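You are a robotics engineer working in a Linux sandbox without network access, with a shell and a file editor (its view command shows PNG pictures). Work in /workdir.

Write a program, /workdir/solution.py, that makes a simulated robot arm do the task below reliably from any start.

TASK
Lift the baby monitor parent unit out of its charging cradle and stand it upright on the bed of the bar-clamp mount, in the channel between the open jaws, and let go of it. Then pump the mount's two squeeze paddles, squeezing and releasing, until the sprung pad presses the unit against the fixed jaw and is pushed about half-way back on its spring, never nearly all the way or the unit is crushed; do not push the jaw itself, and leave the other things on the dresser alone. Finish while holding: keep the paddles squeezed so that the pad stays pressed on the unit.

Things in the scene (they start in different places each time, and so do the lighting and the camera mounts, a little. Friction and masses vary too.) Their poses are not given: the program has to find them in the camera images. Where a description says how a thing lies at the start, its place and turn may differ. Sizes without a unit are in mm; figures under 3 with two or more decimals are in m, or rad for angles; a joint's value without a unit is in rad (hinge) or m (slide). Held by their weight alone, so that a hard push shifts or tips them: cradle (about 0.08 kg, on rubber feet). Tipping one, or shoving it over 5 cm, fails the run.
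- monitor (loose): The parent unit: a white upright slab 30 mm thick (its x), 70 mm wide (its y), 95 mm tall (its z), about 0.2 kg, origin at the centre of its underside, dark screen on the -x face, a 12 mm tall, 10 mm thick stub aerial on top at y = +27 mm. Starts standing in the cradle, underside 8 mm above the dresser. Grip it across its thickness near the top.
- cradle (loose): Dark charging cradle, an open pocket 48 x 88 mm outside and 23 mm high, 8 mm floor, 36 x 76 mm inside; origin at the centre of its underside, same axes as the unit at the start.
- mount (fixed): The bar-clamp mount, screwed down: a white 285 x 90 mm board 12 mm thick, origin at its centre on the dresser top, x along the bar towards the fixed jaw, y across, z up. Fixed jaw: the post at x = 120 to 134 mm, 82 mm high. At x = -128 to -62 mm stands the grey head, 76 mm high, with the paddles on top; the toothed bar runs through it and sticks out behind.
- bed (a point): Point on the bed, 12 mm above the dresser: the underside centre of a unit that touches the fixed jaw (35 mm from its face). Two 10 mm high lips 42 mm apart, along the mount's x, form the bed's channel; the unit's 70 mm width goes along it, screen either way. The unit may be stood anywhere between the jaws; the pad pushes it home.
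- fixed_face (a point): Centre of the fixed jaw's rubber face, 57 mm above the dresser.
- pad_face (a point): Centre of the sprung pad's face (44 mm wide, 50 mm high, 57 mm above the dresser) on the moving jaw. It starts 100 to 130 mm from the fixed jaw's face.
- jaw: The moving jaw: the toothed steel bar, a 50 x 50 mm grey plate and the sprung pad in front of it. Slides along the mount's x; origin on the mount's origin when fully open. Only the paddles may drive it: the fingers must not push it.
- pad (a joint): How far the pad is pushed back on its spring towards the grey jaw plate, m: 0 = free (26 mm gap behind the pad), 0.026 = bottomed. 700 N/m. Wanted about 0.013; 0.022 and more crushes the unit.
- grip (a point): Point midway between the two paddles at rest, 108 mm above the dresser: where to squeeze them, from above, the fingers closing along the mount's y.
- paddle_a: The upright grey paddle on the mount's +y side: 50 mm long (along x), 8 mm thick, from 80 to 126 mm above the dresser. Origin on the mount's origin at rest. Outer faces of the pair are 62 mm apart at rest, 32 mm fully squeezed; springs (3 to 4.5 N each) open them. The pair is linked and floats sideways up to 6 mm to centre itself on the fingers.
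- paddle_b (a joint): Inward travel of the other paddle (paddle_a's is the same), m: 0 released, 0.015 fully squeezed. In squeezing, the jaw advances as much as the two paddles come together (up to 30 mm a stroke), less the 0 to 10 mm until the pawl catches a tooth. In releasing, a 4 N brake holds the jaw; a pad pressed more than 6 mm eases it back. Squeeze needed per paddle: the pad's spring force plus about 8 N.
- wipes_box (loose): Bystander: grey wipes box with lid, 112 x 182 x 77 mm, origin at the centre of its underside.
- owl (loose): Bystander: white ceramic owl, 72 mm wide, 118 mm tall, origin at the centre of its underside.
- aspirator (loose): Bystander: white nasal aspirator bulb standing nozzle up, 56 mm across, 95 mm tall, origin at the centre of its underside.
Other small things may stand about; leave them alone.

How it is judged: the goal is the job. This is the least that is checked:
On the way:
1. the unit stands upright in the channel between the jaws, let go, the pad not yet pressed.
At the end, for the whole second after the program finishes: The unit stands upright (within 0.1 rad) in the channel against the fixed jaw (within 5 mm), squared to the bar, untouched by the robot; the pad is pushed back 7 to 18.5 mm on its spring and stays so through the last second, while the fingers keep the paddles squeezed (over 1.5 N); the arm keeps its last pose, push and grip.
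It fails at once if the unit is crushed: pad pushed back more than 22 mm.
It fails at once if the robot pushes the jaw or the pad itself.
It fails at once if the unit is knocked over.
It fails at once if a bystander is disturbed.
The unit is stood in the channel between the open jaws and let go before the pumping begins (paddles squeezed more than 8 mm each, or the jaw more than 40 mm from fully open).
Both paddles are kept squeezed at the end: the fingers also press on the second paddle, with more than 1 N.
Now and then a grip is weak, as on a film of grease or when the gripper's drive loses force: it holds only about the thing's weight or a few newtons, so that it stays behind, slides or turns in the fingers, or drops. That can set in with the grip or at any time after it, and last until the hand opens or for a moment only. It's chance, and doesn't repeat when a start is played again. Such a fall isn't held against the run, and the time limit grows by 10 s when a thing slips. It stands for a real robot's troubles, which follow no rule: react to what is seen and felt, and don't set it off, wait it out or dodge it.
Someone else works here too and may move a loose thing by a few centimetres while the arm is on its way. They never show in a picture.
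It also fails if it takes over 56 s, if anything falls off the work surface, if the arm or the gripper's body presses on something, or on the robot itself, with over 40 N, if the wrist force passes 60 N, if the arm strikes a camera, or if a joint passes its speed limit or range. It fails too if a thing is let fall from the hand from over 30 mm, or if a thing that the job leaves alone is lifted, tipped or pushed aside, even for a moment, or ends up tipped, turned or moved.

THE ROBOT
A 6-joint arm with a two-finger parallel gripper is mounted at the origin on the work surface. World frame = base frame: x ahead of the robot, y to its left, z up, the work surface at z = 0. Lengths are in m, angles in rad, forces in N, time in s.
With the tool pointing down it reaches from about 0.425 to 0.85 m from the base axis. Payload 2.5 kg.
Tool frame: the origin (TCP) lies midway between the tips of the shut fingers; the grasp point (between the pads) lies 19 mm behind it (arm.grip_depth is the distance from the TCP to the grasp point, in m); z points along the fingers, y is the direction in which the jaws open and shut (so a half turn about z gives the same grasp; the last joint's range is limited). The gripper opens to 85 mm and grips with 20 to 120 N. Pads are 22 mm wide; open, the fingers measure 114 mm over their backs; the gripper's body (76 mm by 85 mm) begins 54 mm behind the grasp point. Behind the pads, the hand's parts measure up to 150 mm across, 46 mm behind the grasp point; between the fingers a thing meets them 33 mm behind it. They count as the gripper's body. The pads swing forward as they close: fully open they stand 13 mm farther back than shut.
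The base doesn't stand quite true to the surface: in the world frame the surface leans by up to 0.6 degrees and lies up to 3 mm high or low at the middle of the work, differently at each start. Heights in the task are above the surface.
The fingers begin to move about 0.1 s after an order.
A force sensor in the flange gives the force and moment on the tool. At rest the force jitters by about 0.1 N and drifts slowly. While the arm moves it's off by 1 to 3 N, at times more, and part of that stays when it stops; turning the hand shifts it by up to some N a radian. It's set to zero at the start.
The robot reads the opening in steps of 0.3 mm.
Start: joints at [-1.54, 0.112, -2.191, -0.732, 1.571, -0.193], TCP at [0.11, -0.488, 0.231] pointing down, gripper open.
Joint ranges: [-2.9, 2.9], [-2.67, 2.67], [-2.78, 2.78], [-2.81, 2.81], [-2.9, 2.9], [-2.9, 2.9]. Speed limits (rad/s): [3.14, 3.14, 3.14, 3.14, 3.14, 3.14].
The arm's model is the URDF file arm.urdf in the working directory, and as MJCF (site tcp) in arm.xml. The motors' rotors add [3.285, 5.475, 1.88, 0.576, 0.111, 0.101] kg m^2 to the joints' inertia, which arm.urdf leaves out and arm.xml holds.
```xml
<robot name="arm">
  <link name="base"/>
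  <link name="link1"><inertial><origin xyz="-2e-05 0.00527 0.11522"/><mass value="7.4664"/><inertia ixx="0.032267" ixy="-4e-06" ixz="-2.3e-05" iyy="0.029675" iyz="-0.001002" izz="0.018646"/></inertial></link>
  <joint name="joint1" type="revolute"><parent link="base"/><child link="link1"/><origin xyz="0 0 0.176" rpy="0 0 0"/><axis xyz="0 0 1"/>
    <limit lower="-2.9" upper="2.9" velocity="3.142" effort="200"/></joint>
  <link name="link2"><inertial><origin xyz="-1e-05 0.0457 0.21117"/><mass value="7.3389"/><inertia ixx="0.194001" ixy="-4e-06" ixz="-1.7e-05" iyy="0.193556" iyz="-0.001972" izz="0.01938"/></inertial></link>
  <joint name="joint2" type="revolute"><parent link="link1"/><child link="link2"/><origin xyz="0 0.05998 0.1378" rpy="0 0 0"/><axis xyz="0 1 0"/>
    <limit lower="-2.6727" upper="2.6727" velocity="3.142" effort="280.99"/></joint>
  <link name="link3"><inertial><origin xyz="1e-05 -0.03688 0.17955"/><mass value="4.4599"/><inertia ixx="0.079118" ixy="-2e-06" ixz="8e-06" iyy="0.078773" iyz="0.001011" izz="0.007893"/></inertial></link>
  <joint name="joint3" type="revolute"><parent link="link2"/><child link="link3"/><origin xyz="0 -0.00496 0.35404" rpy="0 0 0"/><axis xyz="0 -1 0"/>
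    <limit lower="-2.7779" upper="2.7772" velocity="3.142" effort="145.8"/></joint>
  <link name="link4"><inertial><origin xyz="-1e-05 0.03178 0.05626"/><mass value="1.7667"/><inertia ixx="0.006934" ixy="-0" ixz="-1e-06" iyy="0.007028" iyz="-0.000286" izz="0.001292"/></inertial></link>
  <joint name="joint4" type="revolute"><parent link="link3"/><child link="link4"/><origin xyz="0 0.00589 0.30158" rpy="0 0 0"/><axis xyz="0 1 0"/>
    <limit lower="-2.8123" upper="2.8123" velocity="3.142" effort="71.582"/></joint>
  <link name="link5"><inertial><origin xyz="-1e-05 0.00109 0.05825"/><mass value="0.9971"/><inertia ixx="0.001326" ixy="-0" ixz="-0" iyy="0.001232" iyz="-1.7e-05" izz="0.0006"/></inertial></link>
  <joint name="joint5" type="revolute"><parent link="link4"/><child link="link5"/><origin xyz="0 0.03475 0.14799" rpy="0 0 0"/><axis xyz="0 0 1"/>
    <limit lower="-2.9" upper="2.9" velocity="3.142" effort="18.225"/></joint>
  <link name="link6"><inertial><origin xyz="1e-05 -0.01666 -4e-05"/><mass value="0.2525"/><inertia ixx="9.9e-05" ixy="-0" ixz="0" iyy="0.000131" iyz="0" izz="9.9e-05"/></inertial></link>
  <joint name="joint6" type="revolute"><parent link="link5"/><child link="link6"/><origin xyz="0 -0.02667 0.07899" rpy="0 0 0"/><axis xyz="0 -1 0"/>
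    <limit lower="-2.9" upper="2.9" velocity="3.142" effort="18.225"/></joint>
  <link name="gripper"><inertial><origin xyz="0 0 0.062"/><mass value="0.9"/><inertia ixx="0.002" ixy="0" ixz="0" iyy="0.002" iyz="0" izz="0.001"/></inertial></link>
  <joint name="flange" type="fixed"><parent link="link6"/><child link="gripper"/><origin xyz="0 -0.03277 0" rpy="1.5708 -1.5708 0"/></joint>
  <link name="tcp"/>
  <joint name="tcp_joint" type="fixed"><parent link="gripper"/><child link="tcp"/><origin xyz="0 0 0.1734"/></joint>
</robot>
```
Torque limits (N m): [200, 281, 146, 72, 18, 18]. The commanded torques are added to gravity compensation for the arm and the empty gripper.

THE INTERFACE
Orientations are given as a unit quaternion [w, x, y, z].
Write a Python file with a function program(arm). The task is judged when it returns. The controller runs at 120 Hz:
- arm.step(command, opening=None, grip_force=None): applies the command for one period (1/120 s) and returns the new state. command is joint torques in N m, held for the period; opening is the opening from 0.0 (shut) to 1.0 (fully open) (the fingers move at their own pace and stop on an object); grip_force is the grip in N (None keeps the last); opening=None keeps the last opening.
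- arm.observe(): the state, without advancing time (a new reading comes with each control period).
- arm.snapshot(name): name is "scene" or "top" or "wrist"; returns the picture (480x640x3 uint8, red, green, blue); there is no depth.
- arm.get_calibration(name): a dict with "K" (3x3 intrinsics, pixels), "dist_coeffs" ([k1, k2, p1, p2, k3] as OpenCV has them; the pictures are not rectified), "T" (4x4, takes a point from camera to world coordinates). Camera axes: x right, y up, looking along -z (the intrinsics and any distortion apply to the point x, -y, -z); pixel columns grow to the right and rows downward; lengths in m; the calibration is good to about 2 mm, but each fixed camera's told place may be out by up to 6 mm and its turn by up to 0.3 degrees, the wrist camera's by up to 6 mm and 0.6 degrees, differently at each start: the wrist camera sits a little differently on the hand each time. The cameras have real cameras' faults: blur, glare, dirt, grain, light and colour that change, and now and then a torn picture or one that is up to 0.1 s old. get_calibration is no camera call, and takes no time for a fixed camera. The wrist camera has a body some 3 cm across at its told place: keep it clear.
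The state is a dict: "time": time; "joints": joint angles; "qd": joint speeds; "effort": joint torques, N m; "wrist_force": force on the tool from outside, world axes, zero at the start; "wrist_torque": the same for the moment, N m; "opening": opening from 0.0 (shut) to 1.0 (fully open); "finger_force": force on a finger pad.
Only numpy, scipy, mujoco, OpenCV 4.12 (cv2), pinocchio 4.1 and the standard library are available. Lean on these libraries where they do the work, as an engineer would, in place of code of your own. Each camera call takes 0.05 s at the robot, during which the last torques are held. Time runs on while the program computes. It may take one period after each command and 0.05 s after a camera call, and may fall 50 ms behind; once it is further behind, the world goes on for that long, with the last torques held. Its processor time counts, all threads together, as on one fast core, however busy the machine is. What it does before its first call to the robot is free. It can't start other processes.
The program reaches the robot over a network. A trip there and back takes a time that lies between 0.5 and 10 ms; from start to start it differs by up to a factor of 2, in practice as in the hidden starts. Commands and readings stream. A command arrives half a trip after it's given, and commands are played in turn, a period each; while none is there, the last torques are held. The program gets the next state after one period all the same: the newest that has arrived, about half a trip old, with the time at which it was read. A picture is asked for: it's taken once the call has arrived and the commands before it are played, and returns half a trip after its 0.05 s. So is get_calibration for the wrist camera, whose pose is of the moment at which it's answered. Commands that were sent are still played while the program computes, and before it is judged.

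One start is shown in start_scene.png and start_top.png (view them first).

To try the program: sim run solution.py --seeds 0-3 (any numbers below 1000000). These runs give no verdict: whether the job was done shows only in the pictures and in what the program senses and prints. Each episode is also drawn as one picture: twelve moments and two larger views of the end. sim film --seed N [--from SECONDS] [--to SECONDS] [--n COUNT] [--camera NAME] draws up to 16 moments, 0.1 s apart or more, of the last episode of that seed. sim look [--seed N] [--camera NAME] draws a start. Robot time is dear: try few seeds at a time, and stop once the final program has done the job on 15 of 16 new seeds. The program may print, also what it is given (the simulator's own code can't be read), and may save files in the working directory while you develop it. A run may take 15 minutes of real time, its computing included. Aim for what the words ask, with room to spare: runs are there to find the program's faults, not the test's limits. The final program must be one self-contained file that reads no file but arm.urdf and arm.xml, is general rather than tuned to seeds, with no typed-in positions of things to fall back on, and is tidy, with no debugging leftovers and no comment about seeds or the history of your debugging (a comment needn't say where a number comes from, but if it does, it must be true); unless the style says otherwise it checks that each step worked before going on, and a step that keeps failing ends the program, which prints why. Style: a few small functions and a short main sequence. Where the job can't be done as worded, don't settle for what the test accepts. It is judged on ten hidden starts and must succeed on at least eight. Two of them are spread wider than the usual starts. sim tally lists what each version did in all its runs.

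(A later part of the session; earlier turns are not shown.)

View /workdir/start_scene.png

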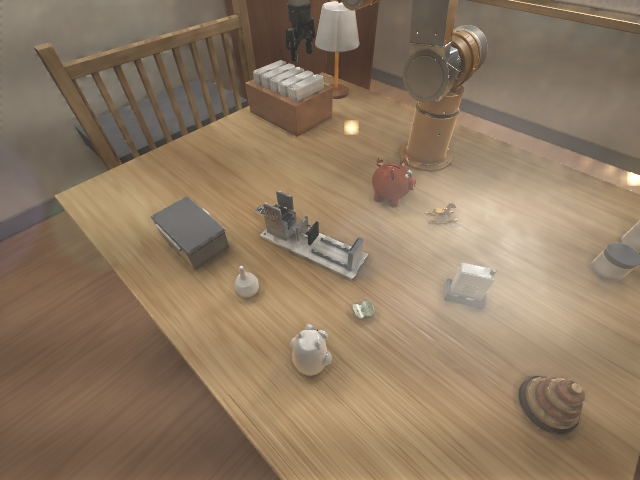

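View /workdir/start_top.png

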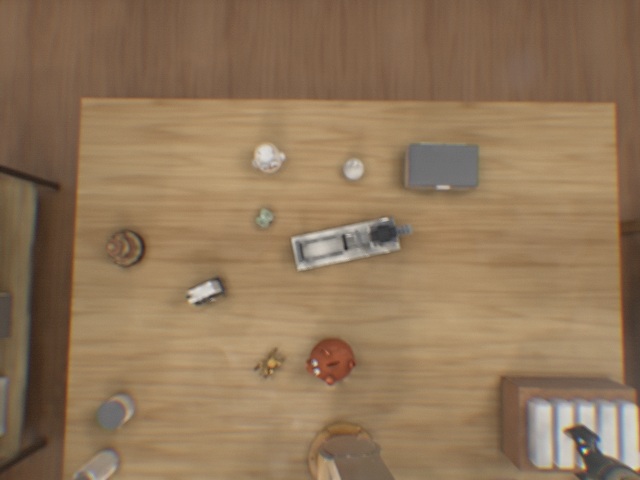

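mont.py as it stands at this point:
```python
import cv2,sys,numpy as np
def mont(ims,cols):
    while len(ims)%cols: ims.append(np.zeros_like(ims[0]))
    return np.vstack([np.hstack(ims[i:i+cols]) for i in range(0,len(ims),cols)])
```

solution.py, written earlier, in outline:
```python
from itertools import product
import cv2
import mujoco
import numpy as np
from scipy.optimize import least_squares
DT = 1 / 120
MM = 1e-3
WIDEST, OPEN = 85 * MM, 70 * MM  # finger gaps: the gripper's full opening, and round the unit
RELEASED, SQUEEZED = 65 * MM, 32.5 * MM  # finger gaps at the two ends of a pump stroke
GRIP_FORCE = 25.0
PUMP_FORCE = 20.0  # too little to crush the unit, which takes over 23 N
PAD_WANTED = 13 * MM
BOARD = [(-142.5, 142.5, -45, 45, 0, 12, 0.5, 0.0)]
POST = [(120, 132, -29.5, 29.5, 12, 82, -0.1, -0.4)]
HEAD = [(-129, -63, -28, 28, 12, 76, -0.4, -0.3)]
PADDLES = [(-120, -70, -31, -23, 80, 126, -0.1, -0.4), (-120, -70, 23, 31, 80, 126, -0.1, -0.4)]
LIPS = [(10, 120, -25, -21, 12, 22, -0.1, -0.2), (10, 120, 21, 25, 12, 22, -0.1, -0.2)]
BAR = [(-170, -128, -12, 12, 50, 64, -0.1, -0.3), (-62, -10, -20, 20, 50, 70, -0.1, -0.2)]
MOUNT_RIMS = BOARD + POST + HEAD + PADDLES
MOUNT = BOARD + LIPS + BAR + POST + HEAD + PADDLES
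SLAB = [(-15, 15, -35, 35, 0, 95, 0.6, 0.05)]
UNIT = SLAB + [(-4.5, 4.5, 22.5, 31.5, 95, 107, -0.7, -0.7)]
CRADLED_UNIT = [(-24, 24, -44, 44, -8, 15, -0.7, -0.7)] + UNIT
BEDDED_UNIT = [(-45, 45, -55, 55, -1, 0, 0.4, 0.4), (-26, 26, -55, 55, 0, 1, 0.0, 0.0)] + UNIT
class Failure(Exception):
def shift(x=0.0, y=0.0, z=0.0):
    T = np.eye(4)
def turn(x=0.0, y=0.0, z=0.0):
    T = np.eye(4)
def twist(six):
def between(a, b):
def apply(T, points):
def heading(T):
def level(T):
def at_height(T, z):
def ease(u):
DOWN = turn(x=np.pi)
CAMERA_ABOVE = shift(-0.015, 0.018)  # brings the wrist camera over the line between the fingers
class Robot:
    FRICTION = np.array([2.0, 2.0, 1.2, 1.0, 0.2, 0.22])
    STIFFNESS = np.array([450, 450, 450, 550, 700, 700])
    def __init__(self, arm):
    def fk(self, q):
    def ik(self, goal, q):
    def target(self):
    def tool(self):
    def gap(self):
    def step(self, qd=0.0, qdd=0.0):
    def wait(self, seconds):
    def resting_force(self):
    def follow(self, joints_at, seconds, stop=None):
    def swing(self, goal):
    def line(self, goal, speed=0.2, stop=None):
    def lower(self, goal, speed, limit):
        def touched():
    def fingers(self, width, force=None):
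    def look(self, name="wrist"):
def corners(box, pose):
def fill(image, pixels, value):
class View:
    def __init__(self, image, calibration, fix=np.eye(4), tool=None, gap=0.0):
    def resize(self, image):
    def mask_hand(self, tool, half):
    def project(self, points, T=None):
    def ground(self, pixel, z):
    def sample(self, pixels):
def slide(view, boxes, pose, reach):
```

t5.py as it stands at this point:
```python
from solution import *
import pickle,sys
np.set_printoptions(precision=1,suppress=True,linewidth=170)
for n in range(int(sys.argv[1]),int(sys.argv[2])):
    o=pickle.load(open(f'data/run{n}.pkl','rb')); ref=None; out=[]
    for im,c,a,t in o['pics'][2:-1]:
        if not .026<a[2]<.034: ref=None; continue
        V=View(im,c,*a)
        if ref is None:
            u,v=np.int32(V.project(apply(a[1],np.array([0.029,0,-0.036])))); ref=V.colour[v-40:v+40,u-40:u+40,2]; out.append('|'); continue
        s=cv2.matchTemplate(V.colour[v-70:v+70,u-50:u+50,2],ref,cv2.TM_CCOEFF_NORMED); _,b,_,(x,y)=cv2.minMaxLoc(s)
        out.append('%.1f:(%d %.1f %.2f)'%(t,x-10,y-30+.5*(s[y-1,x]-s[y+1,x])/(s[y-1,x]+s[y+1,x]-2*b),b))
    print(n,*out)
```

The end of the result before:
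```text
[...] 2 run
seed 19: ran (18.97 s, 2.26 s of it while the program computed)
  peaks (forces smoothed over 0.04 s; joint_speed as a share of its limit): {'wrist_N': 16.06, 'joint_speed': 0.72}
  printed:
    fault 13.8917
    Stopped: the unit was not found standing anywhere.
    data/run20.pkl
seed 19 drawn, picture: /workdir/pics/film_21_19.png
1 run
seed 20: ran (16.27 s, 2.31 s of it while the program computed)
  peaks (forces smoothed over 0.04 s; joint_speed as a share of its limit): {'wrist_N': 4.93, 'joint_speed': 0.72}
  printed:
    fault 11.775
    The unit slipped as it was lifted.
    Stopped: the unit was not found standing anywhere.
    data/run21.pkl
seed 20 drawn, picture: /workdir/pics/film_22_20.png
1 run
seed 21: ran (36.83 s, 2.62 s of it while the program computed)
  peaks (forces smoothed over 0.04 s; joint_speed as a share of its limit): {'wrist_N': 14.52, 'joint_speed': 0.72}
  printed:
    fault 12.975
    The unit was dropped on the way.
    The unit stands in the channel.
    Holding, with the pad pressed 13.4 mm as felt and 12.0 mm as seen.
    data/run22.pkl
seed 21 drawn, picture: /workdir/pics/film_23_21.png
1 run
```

```bash
cd /workdir; python -c "
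import pickle
from mont import *
ims=[]
for n,idx in ((19,(9,10,11,12)),(18,(-4,-3,-2,-1)),(20,(-4,-3,-2,-1)),(21,(-4,-3,-2,-1)),(22,(9,10,11,12))):
    o=pickle.load(open(f'data/run{n}.pkl','rb'))
    for i in idx:
        im=cv2.resize(o['pics'][i][0][:,:,::-1],None,fx=.7,fy=.7,interpolation=cv2.INTER_AREA); cv2.putText(im,'%d %.1f'%(n,o['pics'][i][3]),(5,20),0,.7,(0,0,255),2); ims.append(im)
cv2.imwrite('m1.png',mont(ims,4))"; sim film --seed 18 --from 12.6 --to 14.2 --n 12;  sim film --seed 19 --from 13.8 --to 15.4 --n 12 --camera wrist
```

View /workdir/m1.png

```text
picture: /workdir/pics/part_1_18.png
picture: /workdir/pics/part_2_19.png
```

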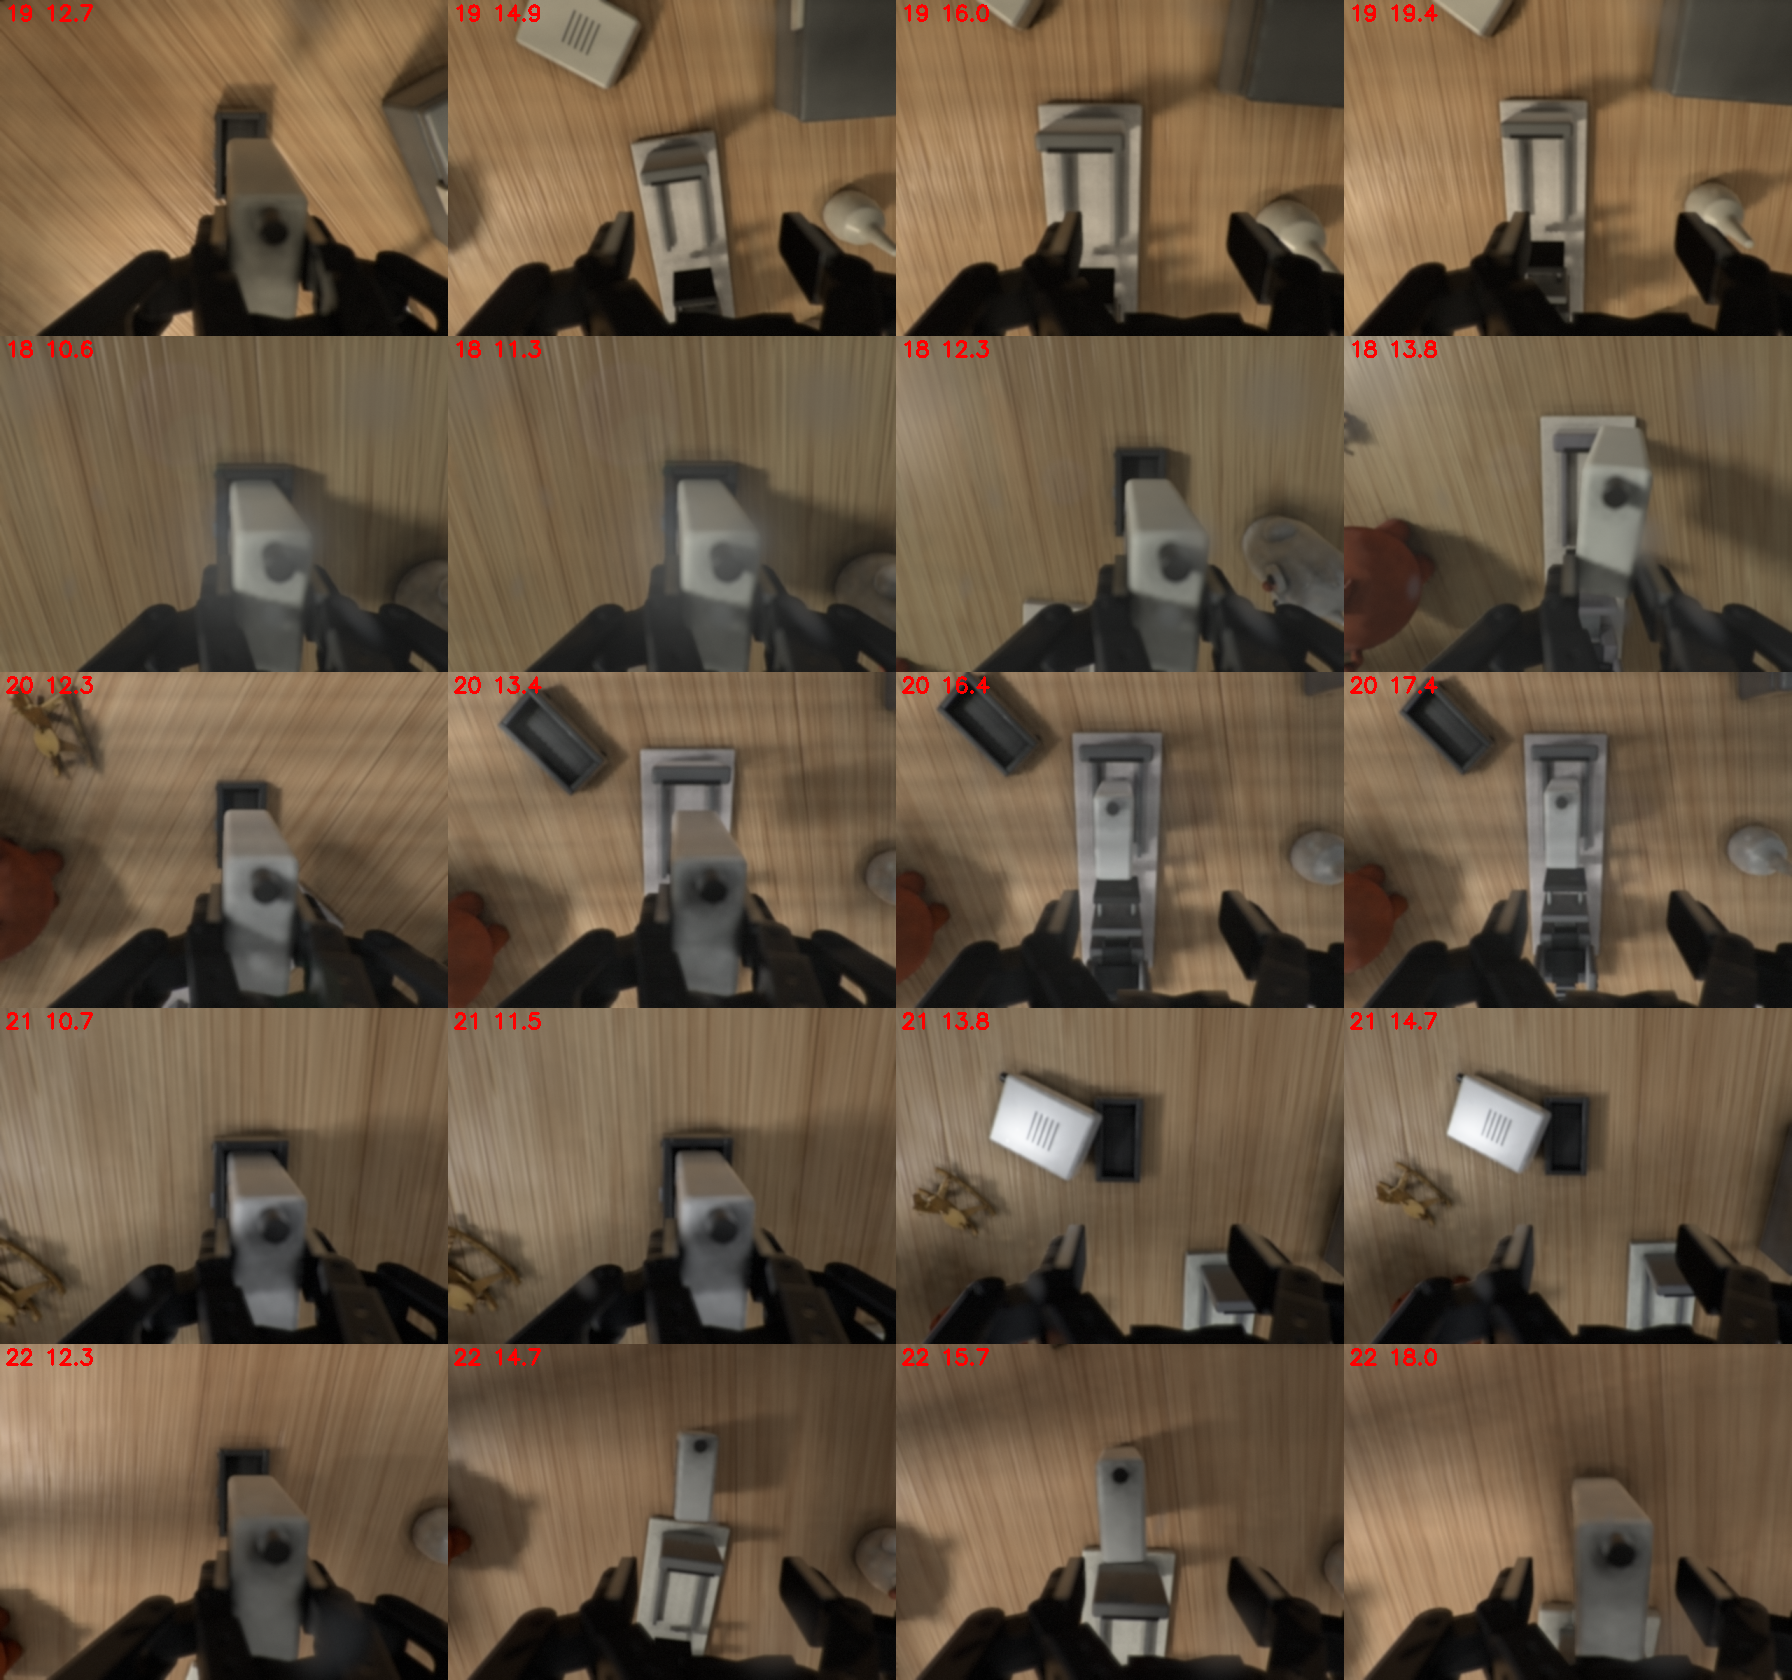

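```bash
cd /workdir; cat > t7.py <<'E'
from solution import *
import pickle,sys
from mont import *
np.set_printoptions(precision=2,suppress=True,linewidth=170); cv2.setNumThreads(1)
def load(n):
    o=pickle.load(open(f'data/run{n}.pkl','rb'))
    V=[View(im,c,*a) for im,c,a,t in o['pics']]
    for v,p in zip(V,o['pics']): v.im=p[0]; v.a=p[2]
    rough=search(V[0], MOUNT, shift(.6), [(0, -0.22), (0, 0.22)], np.arange(0, 2 * np.pi, 0.12), 0.27)[0][1]
    g=[search(v,MOUNT,rough,[(0,0)],np.arange(-.12,.13,.03),.035)[0] for v in V[2:4]]
    mount,_,_=fit(V[2:4],MOUNT_RIMS,[x[1] for x in g],[.02,.02,.0025,.006,.006,.1],[.0035]*3+[.006]*3)
    return V,level(mount)
if __name__=='__main__':
    S=[]
    for n in range(3,23):
        V,mount=load(n); bed=mount @ shift(0.069, 0, 0.012) @ turn(z=-np.pi / 2)
        S.append((n,3,'empty',V[3],BEDDED_UNIT,bed))
        for i,v in enumerate(V[4:],4):
            T=v.a[1]
            if v.a[2]>.06 and v.a[2]<.075 and T[2,3]>.13:
                guess=level(T@np.linalg.inv(CAMERA_ABOVE))@turn(z=-np.pi/2)
                if np.linalg.norm(guess[:2,3]-bed[:2,3])<.03: S.append((n,i,'bed',v,BEDDED_UNIT,bed))
                elif n==19 and i>9: S.append((n,i,'none',v,UNIT,at_height(guess,0)))
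                elif n==21 and i>8: S.append((n,i,'none',v,CRADLED_UNIT,at_height(guess,.008)))
                elif n==22 and i>8: S.append((n,i,'table',v,UNIT,at_height(guess,0)))
                else: S.append((n,i,'cradle',v,CRADLED_UNIT,at_height(guess,.008)))
    pickle.dump([(n,i,k,v.im,dict(K=v.K,dist_coeffs=v.dist,T=v.told),(np.linalg.solve(v.told,v.T),*v.a[1:]),b,g) for n,i,k,v,b,g in S],open('set.pkl','wb'))
    for n,i,k,v,b,guess in S:
        if k=='cradle': continue
        found = search(v, b, guess, product((-0.04, 0, 0.04), repeat=2), np.arange(-0.75, 0.76, 0.125), 0.025)
        fits=[fit([v], UNIT, [s], [0.01, 0.01, 0.002, 0, 0, 0.1]) for s in [guess]+[p for _,p in found[:2]]]
        print(n,i,k,'%.2f'%found[0][0],*[np.r_[f[2],aerial_contrast(v,f[0]),between(guess,f[0])[:2]*100] for f in fits])
E
python t7.py
```

```text
3 3 empty 0.67 [0.38 1.08 0.02 0.43] [0.4  2.04 0.29 1.36] [ 0.4   2.14 -0.21  1.47]
3 11 bed 0.65 [0.45 2.85 0.08 0.12] [0.45 0.96 0.05 2.84] [ 0.38  1.43 -0.21  1.97]
3 12 bed 0.66 [0.51 2.94 0.06 0.08] [0.45 0.96 0.05 2.84] [0.48 1.94 0.07 1.89]
4 3 empty 0.75 [ 0.77  0.99 -0.04  0.13] [ 0.61  2.32 -0.03  1.39] [ 0.52  0.98 -0.44  2.27]
4 11 bed 0.73 [ 0.77  2.69 -0.16 -0.3 ] [ 0.59  0.84 -0.12  2.81] [0.55 1.05 1.19 2.8 ]
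5 3 empty 0.74 [0.63 0.92 0.02 0.54] [0.55 2.39 0.02 1.45] [0.57 2.36 0.02 1.46]
5 11 bed 0.74 [ 0.61  2.6  -0.01 -0.01] [ 0.42  0.93 -0.08  2.42] [ 0.48  1.1  -0.05  2.02]
6 3 empty 0.77 [ 0.45  0.94 -0.06 -0.15] [ 0.39  1.03 -0.07  2.29] [ 0.43  0.97 -0.11  1.29]
6 11 bed 0.69 [0.72 2.69 0.14 0.06] [0.53 1.14 0.09 2.77] [0.37 0.99 0.08 1.12]
7 3 empty 0.78 [ 0.42  1.01 -0.5   0.33] [ 0.47  1.27 -0.18  1.37] [ 0.39  0.89 -0.19  2.28]
7 11 bed 0.76 [ 0.59  2.3  -0.04  0.14] [ 0.45  0.93 -0.2   2.84] [ 0.43  0.93 -0.2   2.84]
8 3 empty 0.76 [0.59 0.92 0.04 0.21] [0.46 1.33 0.05 1.22] [ 0.37  1.55 -0.02  1.27]
8 11 bed 0.74 [ 0.9   1.82  0.16 -0.22] [0.47 1.05 0.26 2.2 ] [0.59 0.98 0.15 1.82]
9 3 empty 0.68 [ 0.42  1.09 -0.01  0.44] [0.4  2.16 0.27 1.36] [0.36 2.01 0.21 1.4 ]
9 11 bed 0.66 [0.6  2.73 0.03 0.2 ] [0.53 1.74 0.11 1.9 ] [0.58 1.71 0.1  1.9 ]
10 3 empty 0.75 [ 0.58  0.99 -0.23  0.41] [0.43 1.59 0.17 1.36] [ 0.55  1.6  -0.23  1.35]
10 11 bed 0.73 [ 0.64  3.25  0.06 -0.1 ] [ 0.39  1.24 -0.01  2.5 ] [0.7  0.96 0.18 1.49]
11 3 empty 0.73 [ 0.51  0.89 -0.13  0.68] [ 0.46  2.35 -0.13  1.5 ] [ 0.39  0.84 -0.14  2.4 ]
11 11 bed 0.72 [ 0.79  2.14  0.02 -0.16] [0.43 1.09 1.08 2.94] [ 0.5   1.13 -0.25  2.04]
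12 3 empty 0.74 [ 0.65  1.03 -0.19  0.05] [ 0.58  1.16 -0.21  1.43] [0.35 0.88 0.4  2.34]
12 11 bed 0.74 [ 0.74  2.19  0.1  -0.09] [0.35 1.04 0.15 2.2 ] [0.54 1.06 0.1  0.63]
13 3 empty 0.70 [0.51 1.09 0.3  0.42] [ 0.39  2.49 -0.11  1.41] [ 0.4   0.87 -0.08  2.29]
13 11 bed 0.73 [ 0.7   3.37  0.15 -0.23] [ 0.4   1.05 -0.01  2.8 ] [0.71 1.14 0.15 1.89]
14 3 empty 0.75 [ 0.54  1.05  0.07 -0.34] [0.62 1.72 0.09 1.44] [0.53 0.96 0.11 2.35]
14 16 bed 0.72 [0.75 3.22 0.04 0.02] [0.54 1.   0.14 2.72] [ 0.38  1.   -0.23  2.73]
15 3 empty 0.75 [ 0.7   1.53 -0.24  0.08] [0.4  1.36 0.23 1.43] [0.36 0.94 0.22 2.34]
15 10 bed 0.73 [ 0.5   1.05 -0.05  0.2 ] [ 0.65  3.18 -0.07  1.45] [ 0.37  1.   -0.5   2.78]
16 3 empty 0.71 [ 0.48  1.    0.06 -0.4 ] [0.41 2.13 0.2  1.49] [ 0.5   0.98 -0.25  2.51]
16 17 bed 0.71 [0.79 2.6  0.05 0.01] [ 0.36  0.98 -0.03  2.87] [ 0.26  1.29 -0.02  2.58]
17 3 empty 0.65 [ 0.71  0.99 -0.16 -0.1 ] [0.38 1.29 0.27 1.36] [ 0.51  1.27 -0.24  1.41]
17 26 bed 0.70 [ 0.8   2.47  0.09 -0.16] [0.54 0.98 0.06 2.84] [ 0.47  1.14 -0.12  1.92]
18 3 empty 0.70 [ 0.71  1.02 -0.25 -0.03] [ 0.68  1.78 -0.26  1.39] [ 0.49  1.71 -0.09  1.54]
19 3 empty 0.69 [ 0.55  1.02 -0.03 -0.24] [ 0.61  1.01 -0.03  1.21] [ 0.54  0.93 -0.02  2.35]
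19 10 none 0.45 [ 0.24  1.02  0.1  -0.11] [ 0.46  1.96  3.08 -3.46] [ 0.36  1.    2.78 -3.47]
19 11 none 0.52 [0.4  1.58 0.23 0.23] [ 0.37  0.97 -1.72 -0.55] [ 0.29  1.12 -1.62 -0.38]
19 12 none 0.47 [0.42 1.81 0.38 0.04] [ 0.35  2.24 -1.42 -2.97] [ 0.37  2.16 -1.52 -3.02]
19 13 none 0.53 [ 0.4   1.64 -0.    0.22] [ 0.46  1.62 -0.   -0.28] [ 0.3   1.63 -1.88 -0.11]
19 14 none 0.47 [ 0.41  1.84  0.12 -0.01] [ 0.37  2.15 -1.62 -3.01] [ 0.41  1.84  0.12 -0.01]
19 15 none 0.53 [ 0.4   1.61 -0.08  0.18] [ 0.39  1.61 -0.08  0.18] [ 0.29  1.6  -1.96 -0.31]
19 16 none 0.47 [ 0.41  1.79  0.06 -0.01] [ 0.33  2.28 -1.76 -2.25] [ 0.3   1.23 -1.91 -0.69]
19 17 none 0.51 [ 0.43  1.65 -0.09  0.23] [ 0.3   1.92 -1.86  0.1 ] [ 0.45  1.65 -0.09  0.23]
19 19 none 0.46 [0.48 1.71 0.02 0.21] [ 0.34  2.24 -1.78 -2.3 ] [0.46 1.73 0.02 0.7 ]
20 3 empty 0.73 [ 0.39  0.93 -0.08  0.47] [0.54 1.66 0.17 1.42] [ 0.46  0.95 -0.24  2.29]
20 11 bed 0.73 [ 0.64  0.97 -0.25  0.06] [ 0.74  0.95 -0.27  1.82] [ 0.74  0.95 -0.27  1.81]
20 12 bed 0.74 [ 0.7   0.98 -0.27  0.02] [ 0.72  1.01 -0.31  1.86] [ 0.72  1.01 -0.31  1.86]
21 3 empty 0.76 [ 0.55  0.92 -0.14 -0.12] [ 0.52  0.89 -0.14  0.99] [ 0.36  1.07 -0.13  2.17]
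21 9 none 0.51 [ 0.32  1.2  -0.02  0.07] [ 0.32  1.07 -6.13  2.73] [ 0.32  1.09 -5.96  2.89]
21 10 none 0.52 [ 0.3   1.23 -0.01  0.01] [ 0.29  1.06 -6.27  2.88] [ 0.32  1.06 -6.32  2.85]
22 3 empty 0.71 [ 0.37  0.99  0.21 -0.15] [0.4  2.17 0.08 1.52] [0.36 0.87 0.06 2.43]
22 10 table 0.75 [0.46 1.18 0.29 0.55] [0.61 3.54 1.77 1.26] [0.62 3.53 1.77 1.27]
22 11 table 0.77 [ 0.77  5.23  0.1  -0.11] [ 0.79  5.24  0.1  -0.11] [ 0.76  5.24  0.1  -0.11]
22 17 bed 0.67 [ 0.62  3.58  0.05 -0.08] [0.39 0.96 0.06 1.16] [ 0.47  2.   -0.33  2.48]
```

```bash
cd /workdir; cat > t8.py <<'E'
from solution import *
import pickle,time
np.set_printoptions(precision=2,suppress=True,linewidth=170); cv2.setNumThreads(1)
def brightness(view, points):
    return np.log(view.sample(view.project(points))[..., 2])

def dark_spots(view, centre):
    """The three spots near a point, at its height, that look most like the aerial: dark, and lighter all round."""
    grid = np.arange(-75, 76) * MM
    points = centre + np.dstack([*np.meshgrid(grid, grid), np.zeros((151, 151))])
    light = brightness(view, points)
    light = cv2.blur(light, (2, 2)) if 0 else light
    ring = [np.roll(light, (round(7.5 * np.sin(a)), round(7.5 * np.cos(a))), (0, 1)) for a in np.arange(12) * np.pi / 6]
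    darkness = np.sort(ring, axis=0)[3] - cv2.dilate(light, np.ones((5, 5)))
    spots = []
    for _ in range(3):
        _, best, _, (u, v) = cv2.minMaxLoc(darkness)
        spots.append((best, points[v, u]))
        cv2.circle(darkness, (u, v), 10, -1.0, -1)
    return spots
RIM=np.array([(s*15,y,95) for s in (-1,1) for y in range(-30,21,5)]+[(x,-35,95) for x in range(-10,11,2)])
OUT=np.array([(s,0,0) for s in (-1,1) for y in range(-30,21,5)]+[(0,-1,0) for x in range(-10,11,2)])
def see(view,guess):
    out=[]
    for dark,p in dark_spots(view,guess[:3,3]+[0,0,.106]):
        poses=[shift(*p)@turn(z=a)@shift(0,-.027,-.106) for a in np.arange(0,2*np.pi,.06)]
        b=lambda P:brightness(view,np.array([apply(T,P*MM) for T in poses]))
        inner=b(RIM-3*OUT); c=np.clip(inner-b(RIM+3*OUT),-.3,.3)
        sc=c.mean(1)-inner.std(1); k=sc.argmax()
        pose,_,share=fit([view],UNIT,[poses[k]],[.003,.003,.002,0,0,.1],reach=6)
        out.append(np.r_[dark,sc[k],share,between(guess,pose)[[0,1,5]]*[100,100,1]])
    return out
for n,i,k,im,c,a,b,guess in pickle.load(open('set.pkl','rb')):
    v=View(im,c,*a); t=time.time(); o=see(v,guess)
    print(n,i,k,o[0],o[1][:3],o[2][:3],'%.2f'%(time.time()-t))
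E
python t8.py | sort -k3,3 -s
```

```text
3 11 bed [ 0.85  0.06  0.48  0.13 -0.09 -0.02] [ 0.64 -0.2   0.57] [ 0.5  -0.12  0.32] 0.05
3 12 bed [ 0.87  0.06  0.49  0.13 -0.07 -0.02] [ 0.62 -0.2   0.55] [ 0.52 -0.12  0.33] 0.05
4 11 bed [ 0.75  0.01  0.47  6.72 -3.22 -2.8 ] [0.74 0.16 0.73] [ 0.53 -0.13  0.23] 0.06
5 11 bed [ 0.79 -0.04  0.4  -5.82 -4.39 -2.9 ] [0.71 0.19 0.66] [0.45 0.   0.16] 0.05
6 11 bed [ 0.73 -0.12  0.47 -0.4  -7.57  1.57] [0.65 0.2  0.72] [ 0.6  -0.09  0.41] 0.06
7 11 bed [ 0.6  -0.16  0.61 -1.31 -7.97  1.57] [0.52 0.21 0.59] [ 0.42 -0.03  0.37] 0.05
8 11 bed [ 0.43  0.18  0.9   0.15 -0.23 -0.  ] [ 0.39 -0.06  0.52] [ 0.38 -0.01  0.35] 0.05
9 11 bed [ 0.98  0.05  0.65  0.1  -0.1  -0.  ] [ 0.78 -0.04  0.23] [ 0.67 -0.14  0.43] 0.06
10 11 bed [ 1.08  0.03  0.37  8.39 -3.06 -3.06] [ 0.98 -0.1   0.5 ] [0.77 0.23 0.66] 0.05
11 11 bed [ 1.18  0.    0.28  6.84 -3.75 -2.25] [ 0.75 -0.05  0.27] [ 0.71 -0.    0.83] 0.05
12 11 bed [ 0.62  0.18  0.75  0.1  -0.09 -0.  ] [ 0.46 -0.01  0.24] [0.34 0.07 0.83] 0.05
13 11 bed [ 0.9   0.05  0.81 -0.25 -7.7   1.56] [0.9  0.15 0.54] [ 0.54 -0.03  0.1 ] 0.05
14 16 bed [ 0.87 -0.05  0.07 -8.14 -7.18 -1.97] [0.84 0.14 0.8 ] [0.7  0.05 0.91] 0.05
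15 10 bed [ 0.87  0.08  0.71 -0.07  1.46 -0.01] [0.53 0.01 0.84] [ 0.48 -0.02  0.15] 0.05
16 17 bed [ 0.78 -0.26  0.31 -3.67 -6.13  2.9 ] [0.73 0.17 0.73] [ 0.7  -0.17  0.13] 0.05
17 26 bed [ 0.7   0.15  0.79  0.1  -0.16 -0.01] [ 0.53 -0.08  0.  ] [ 0.35 -0.07  0.23] 0.05
20 11 bed [ 0.65  0.01  0.55  7.32 -3.08 -2.81] [0.59 0.16 0.78] [ 0.4  -0.08  0.52] 0.06
20 12 bed [ 0.5   0.18  0.8  -0.27 -0.83  0.01] [ 0.41 -0.13  0.27] [ 0.39 -0.05  0.38] 0.05
22 17 bed [ 0.88 -0.23  0.57 -3.34 -5.58  3.03] [0.84 0.19 0.61] [ 0.7  -0.09  0.43] 0.05
3 4 cradle [ 0.88  0.12  0.82  1.75  0.26 -0.03] [ 0.73 -0.02  0.16] [0.57 0.01 0.54] 0.05
3 5 cradle [ 1.02  0.22  0.85  1.81 -0.51  0.01] [0.78 0.   0.27] [ 0.67 -0.07  0.33] 0.06
4 4 cradle [ 0.92 -0.05  0.34 -2.79 -4.06  3.  ] [0.78 0.25 0.77] [ 0.51 -0.04  0.27] 0.05
4 5 cradle [ 2.08  0.03  0.35  7.67 -0.25  2.98] [0.88 0.24 0.67] [ 0.8  -0.07  0.23] 0.06
5 4 cradle [ 0.74 -0.01  0.06 -0.82 -8.41  1.8 ] [0.73 0.24 0.82] [ 0.42 -0.01  0.1 ] 0.05
5 5 cradle [ 0.95  0.23  0.6   1.69 -0.56 -0.04] [ 0.45 -0.02  0.27] [0.44 0.03 0.38] 0.05
6 4 cradle [ 0.5  -0.02  0.16 -0.41 -7.46  1.54] [ 0.47 -0.09  0.44] [0.37 0.25 0.7 ] 0.05
6 5 cradle [ 0.82 -0.02  0.29  5.75 -0.31 -2.53] [ 0.71 -0.04  0.  ] [ 0.57 -0.03  0.45] 0.04
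7 4 cradle [ 0.69  0.25  0.88 -0.43  0.17  0.12] [0.41 0.02 0.07] [ 0.28 -0.    0.15] 0.04
7 5 cradle [ 0.57  0.2   0.82 -0.05 -0.06 -0.  ] [0.55 0.02 0.28] [ 0.38 -0.06  0.33] 0.06
8 4 cradle [ 0.63 -0.13  0.2  -3.34 -6.85  2.55] [0.63 0.25 0.87] [ 0.37 -0.    0.39] 0.05
8 5 cradle [ 0.75  0.23  0.85 -0.06 -0.06 -0.  ] [ 0.46 -0.04  0.45] [0.35 0.02 0.41] 0.05
9 4 cradle [ 1.03 -0.03  0.16 -0.49 -7.58  1.31] [0.99 0.12 0.77] [ 0.59 -0.    0.14] 0.06
9 5 cradle [ 1.07  0.19  0.88 -0.01 -0.05 -0.  ] [0.83 0.01 0.17] [ 0.83 -0.04  0.26] 0.05
10 4 cradle [ 0.84  0.26  0.87 -0.04  0.25 -0.01] [ 0.64 -0.04  0.24] [ 0.48 -0.01  0.29] 0.05
10 5 cradle [ 1.3  -0.01  0.69  7.11 -2.23 -3.13] [ 1.28 -0.02  0.32] [ 1.26 -0.09  0.47] 0.05
11 4 cradle [ 0.77 -0.14  0.08 -6.21 -4.92  1.79] [0.68 0.21 0.88] [ 0.53 -0.04  0.16] 0.05
11 5 cradle [ 0.82  0.    0.32 -7.02  1.61  2.81] [ 0.68 -0.1   0.  ] [ 0.67 -0.05  0.2 ] 0.05
12 4 cradle [ 0.75 -0.03  0.21 10.47 -2.65  2.69] [0.66 0.18 0.87] [ 0.4  -0.15  0.  ] 0.04
12 5 cradle [ 0.99 -0.04  0.1   0.76 -7.43  1.7 ] [0.78 0.19 0.82] [ 0.28 -0.04  0.31] 0.05
13 4 cradle [ 1.06 -0.05  0.24 -3.94 -4.17 -2.76] [0.88 0.18 0.91] [0.53 0.02 0.51] 0.05
13 5 cradle [0.98 0.14 0.77 0.07 0.14 0.01] [ 0.97 -0.11  0.26] [ 0.86 -0.07  0.26] 0.06
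14 4 cradle [ 0.9   0.21  0.93 -0.51 -0.59 -0.01] [ 0.79 -0.09  0.16] [ 0.46 -0.05  0.28] 0.05
14 5 cradle [ 0.97  0.22  0.9  -0.06 -0.05  0.01] [ 0.8  -0.08  0.21] [ 0.59 -0.1   0.18] 0.05
14 7 cradle [ 0.93  0.21  0.92  0.02 -0.03 -0.  ] [ 0.73 -0.06  0.35] [ 0.5  -0.04  0.29] 0.05
14 8 cradle [ 0.89  0.22  0.95 -0.03 -0.01  0.  ] [ 0.7  -0.08  0.25] [ 0.62 -0.11  0.13] 0.05
14 9 cradle [ 0.9   0.21  0.95 -0.   -0.04  0.  ] [ 0.68 -0.06  0.33] [ 0.51 -0.04  0.29] 0.05
14 10 cradle [ 0.95  0.21  0.88 -0.05 -0.02  0.  ] [ 0.75 -0.08  0.21] [ 0.59 -0.1   0.09] 0.05
15 4 cradle [ 0.89  0.21  0.79  0.59 -0.95 -0.1 ] [ 0.64 -0.03  0.07] [ 0.45 -0.03  0.08] 0.04
15 5 cradle [ 0.89  0.2   0.89  0.15 -0.05  0.04] [0.38 0.   0.22] [ 0.35 -0.06  0.35] 0.05
16 4 cradle [ 1.27 -0.02  0.07 -0.87 -6.51  1.81] [0.73 0.25 0.87] [ 0.46 -0.02  0.07] 0.04
16 5 cradle [ 1.01 -0.08  0.14 -0.21 -5.44  1.22] [0.79 0.25 0.84] [0.67 0.   0.23] 0.05
16 10 cradle [ 1.31 -0.03  0.09 -0.93 -6.99  1.62] [0.71 0.26 0.86] [ 0.43 -0.02  0.07] 0.04
16 11 cradle [ 0.89 -0.08  0.14 -0.21 -5.38  1.21] [0.8  0.25 0.86] [ 0.66 -0.01  0.23] 0.05
17 4 cradle [ 0.69  0.26  0.86  0.38  0.48 -0.  ] [ 0.51 -0.05  0.29] [ 0.29 -0.05  0.36] 0.05
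17 5 cradle [ 0.69  0.21  0.83  0.04 -0.   -0.  ] [ 0.49 -0.02  0.29] [ 0.38 -0.03  0.17] 0.05
17 8 cradle [ 0.76  0.18  0.79  0.22 -0.06 -0.  ] [ 0.49 -0.05  0.33] [ 0.26 -0.05  0.53] 0.05
17 9 cradle [ 0.7   0.22  0.8   0.04 -0.05 -0.  ] [ 0.49 -0.03  0.22] [ 0.35 -0.01  0.22] 0.05
17 12 cradle [ 0.72  0.21  0.84  0.   -0.   -0.  ] [ 0.42 -0.1   0.26] [ 0.21 -0.01  0.25] 0.05
17 13 cradle [ 0.73  0.2   0.92  0.02 -0.01 -0.  ] [ 0.45 -0.05  0.3 ] [ 0.43 -0.03  0.19] 0.05
17 19 cradle [0.69 0.13 0.82 0.1  0.02 0.  ] [ 0.46 -0.08  0.29] [ 0.26 -0.05  0.29] 0.06
17 20 cradle [ 0.72  0.21  0.88  0.02 -0.    0.  ] [ 0.52 -0.04  0.28] [ 0.43 -0.04  0.17] 0.05
18 4 cradle [ 0.46 -0.09  0.07 -4.86 -5.93  2.76] [0.4  0.23 0.61] [ 0.32 -0.02  0.35] 0.06
18 5 cradle [  0.44  -0.09   0.    -7.36 -10.76  -0.41] [0.36 0.21 0.83] [ 0.21 -0.05  0.23] 0.04
19 4 cradle [ 1.21 -0.07  0.42 -0.45 -7.53  1.59] [0.91 0.25 0.83] [ 0.69 -0.02  0.55] 0.05
19 5 cradle [ 1.71 -0.01  0.32  5.14 -1.94 -2.03] [1.21 0.2  0.79] [ 0.49 -0.01  0.36] 0.06
20 4 cradle [ 0.89 -0.04  0.15 -4.32 -3.97 -2.82] [0.75 0.19 0.86] [ 0.47 -0.03  0.27] 0.04
20 5 cradle [ 0.71  0.2   0.83 -0.06 -0.05 -0.  ] [ 0.45 -0.08  0.51] [ 0.43 -0.04  0.19] 0.06
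21 4 cradle [ 0.73 -0.03  0.19 -4.77 -5.08  2.85] [0.69 0.2  0.85] [ 0.41 -0.09  0.4 ] 0.04
21 5 cradle [ 1.79  0.    0.31  7.12 -1.32 -3.04] [ 1.57 -0.03  0.21] [1.54 0.01 0.63] 0.05
22 4 cradle [ 0.93 -0.05  0.15 -0.83 -7.5   1.37] [0.92 0.21 0.83] [ 0.59 -0.03  0.23] 0.05
22 5 cradle [ 2.06 -0.03  0.2   8.53 -1.13  2.55] [1.31 0.02 0.23] [1.17 0.22 0.87] 0.05
3 3 empty [ 0.57 -0.09  0.34 -3.83  5.68 -2.13] [ 0.48 -0.05  0.48] [ 0.42 -0.1   0.51] 0.06
4 3 empty [ 0.75 -0.06  0.48 -1.21  6.92  3.12] [ 0.69 -0.04  0.6 ] [ 0.64 -0.05  0.43] 0.05
5 3 empty [ 0.68 -0.02  0.41  1.3   7.    3.05] [ 0.57 -0.03  0.42] [ 0.37 -0.06  0.33] 0.05
6 3 empty [ 0.53 -0.06  0.62  0.33 -1.14 -3.11] [ 0.41 -0.1   0.47] [ 0.29 -0.09  0.26] 0.06
7 3 empty [ 0.47 -0.12  0.27 -2.84 -8.72 -0.46] [ 0.45 -0.01  0.46] [ 0.37 -0.1   0.47] 0.05
8 3 empty [ 0.65 -0.06  0.36 -1.91  1.31 -0.13] [ 0.5  -0.09  0.36] [0.48 0.03 0.43] 0.05
9 3 empty [ 0.58 -0.09  0.36 -3.7   5.45 -2.06] [ 0.53 -0.04  0.47] [ 0.42 -0.1   0.36] 0.05
10 3 empty [ 0.52 -0.01  0.49  1.35  6.92 -3.13] [ 0.41 -0.09  0.4 ] [ 0.39 -0.07  0.23] 0.05
11 3 empty [ 0.72 -0.02  0.42 -2.75  6.95 -2.73] [ 0.69 -0.05  0.43] [ 0.21 -0.07  0.49] 0.05
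12 3 empty [ 0.18 -0.05  0.5  -1.97 -0.91 -3.14] [ 0.17 -0.06  0.45] [ 0.14 -0.09  0.42] 0.06
13 3 empty [ 0.63 -0.1   0.57 -1.76  6.84 -2.89] [ 0.55 -0.03  0.51] [ 0.42 -0.14  0.41] 0.06
14 3 empty [ 0.49 -0.09  0.36 -1.53  7.18  3.11] [ 0.39 -0.05  0.23] [ 0.36 -0.11  0.35] 0.05
15 3 empty [ 0.29 -0.09  0.37  0.24 -1.43 -2.72] [ 0.29 -0.08  0.37] [ 0.22 -0.03  0.35] 0.05
16 3 empty [ 0.49 -0.1   0.39 -1.26  7.19 -3.14] [ 0.36 -0.07  0.38] [ 0.35 -0.06  0.34] 0.05
17 3 empty [ 0.46 -0.11  0.33 -2.5  -8.24 -0.43] [ 0.35 -0.07  0.29] [ 0.33 -0.11  0.3 ] 0.05
18 3 empty [ 0.39 -0.01  0.31  6.31  5.56  1.88] [ 0.33 -0.09  0.28] [ 0.28 -0.07  0.47] 0.05
19 3 empty [ 0.66 -0.18  0.27 -2.18 -3.2  -3.  ] [ 0.62 -0.09  0.44] [ 0.28 -0.17  0.29] 0.06
20 3 empty [ 0.55 -0.02  0.54  2.26  6.84  2.82] [ 0.44 -0.13  0.33] [ 0.35 -0.1   0.29] 0.05
21 3 empty [ 0.55 -0.07  0.46  1.55  2.52  0.  ] [ 0.5  -0.11  0.42] [0.48 0.01 0.37] 0.06
22 3 empty [ 0.66 -0.13  0.32 -2.8  -7.37 -0.55] [ 0.63 -0.05  0.32] [ 0.57 -0.13  0.39] 0.06
19 10 none [  0.63  -0.21   0.    -6.35 -11.33  -0.36] [ 0.57 -0.26  0.43] [ 0.56 -0.06  0.39] 0.04
19 11 none [ 1.94 -0.11  0.21  5.4  -3.05 -2.07] [1.9  0.   0.26] [ 0.42 -0.01  0.56] 0.05
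19 12 none [ 1.76 -0.14  0.4  -0.78 -4.68 -2.96] [ 1.52 -0.22  0.22] [ 0.71 -0.06  0.28] 0.05
19 13 none [ 1.96 -0.05  0.25  5.48 -3.06 -2.05] [1.88 0.   0.15] [ 0.41 -0.07  0.16] 0.05
19 14 none [ 1.72 -0.13  0.33 -1.03 -4.75 -2.97] [ 1.55 -0.01  0.2 ] [ 0.66 -0.05  0.42] 0.05
19 15 none [ 2.02 -0.03  0.21  5.52 -2.98 -2.06] [ 1.95 -0.01  0.16] [ 0.42 -0.01  0.16] 0.05
19 16 none [ 1.85 -0.11  0.33 -1.09 -4.74 -2.97] [ 1.52 -0.02  0.25] [ 0.68 -0.06  0.3 ] 0.05
19 17 none [ 1.93 -0.04  0.21  5.47 -2.92 -2.08] [ 1.89 -0.01  0.18] [0.42 0.01 0.51] 0.06
19 19 none [ 0.64 -0.07  0.21 -8.25 -6.56 -1.99] [ 0.36 -0.1   0.4 ] [ 0.36 -0.4   0.3 ] 0.05
21 9 none [ 0.53 -0.01  0.33 -4.83 -4.88  2.92] [ 0.53 -0.04  0.57] [ 0.38 -0.13  0.36] 0.05
21 10 none [ 0.48  0.02  0.34 -2.39 -4.69  2.78] [ 0.47 -0.04  0.27] [ 0.39 -0.05  0.29] 0.05
22 10 table [ 1.03 -0.18  0.56 -3.9  -4.76 -3.05] [0.81 0.15 0.67] [ 0.72 -0.07  0.41] 0.05
22 11 table [ 1.22  0.14  0.78  0.1  -0.11  0.04] [ 0.88 -0.23  0.62] [ 0.65 -0.03  0.19] 0.05
```

```bash
cd /workdir; cat > t9.py <<'E'
from solution import *
import pickle
from mont import *
ims=[]
for n,i,k,im,c,a,b,guess in pickle.load(open('set.pkl','rb')):
    if k=='bed':
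        im=cv2.resize(im[80:330,250:400,::-1],None,fx=1.8,fy=1.8); cv2.putText(im,'%d %d'%(n,i),(5,20),0,.7,(0,0,255),2); ims.append(im)
cv2.imwrite('m1.png',mont(ims,7))
E
python t9.py
```

View /workdir/m1.png

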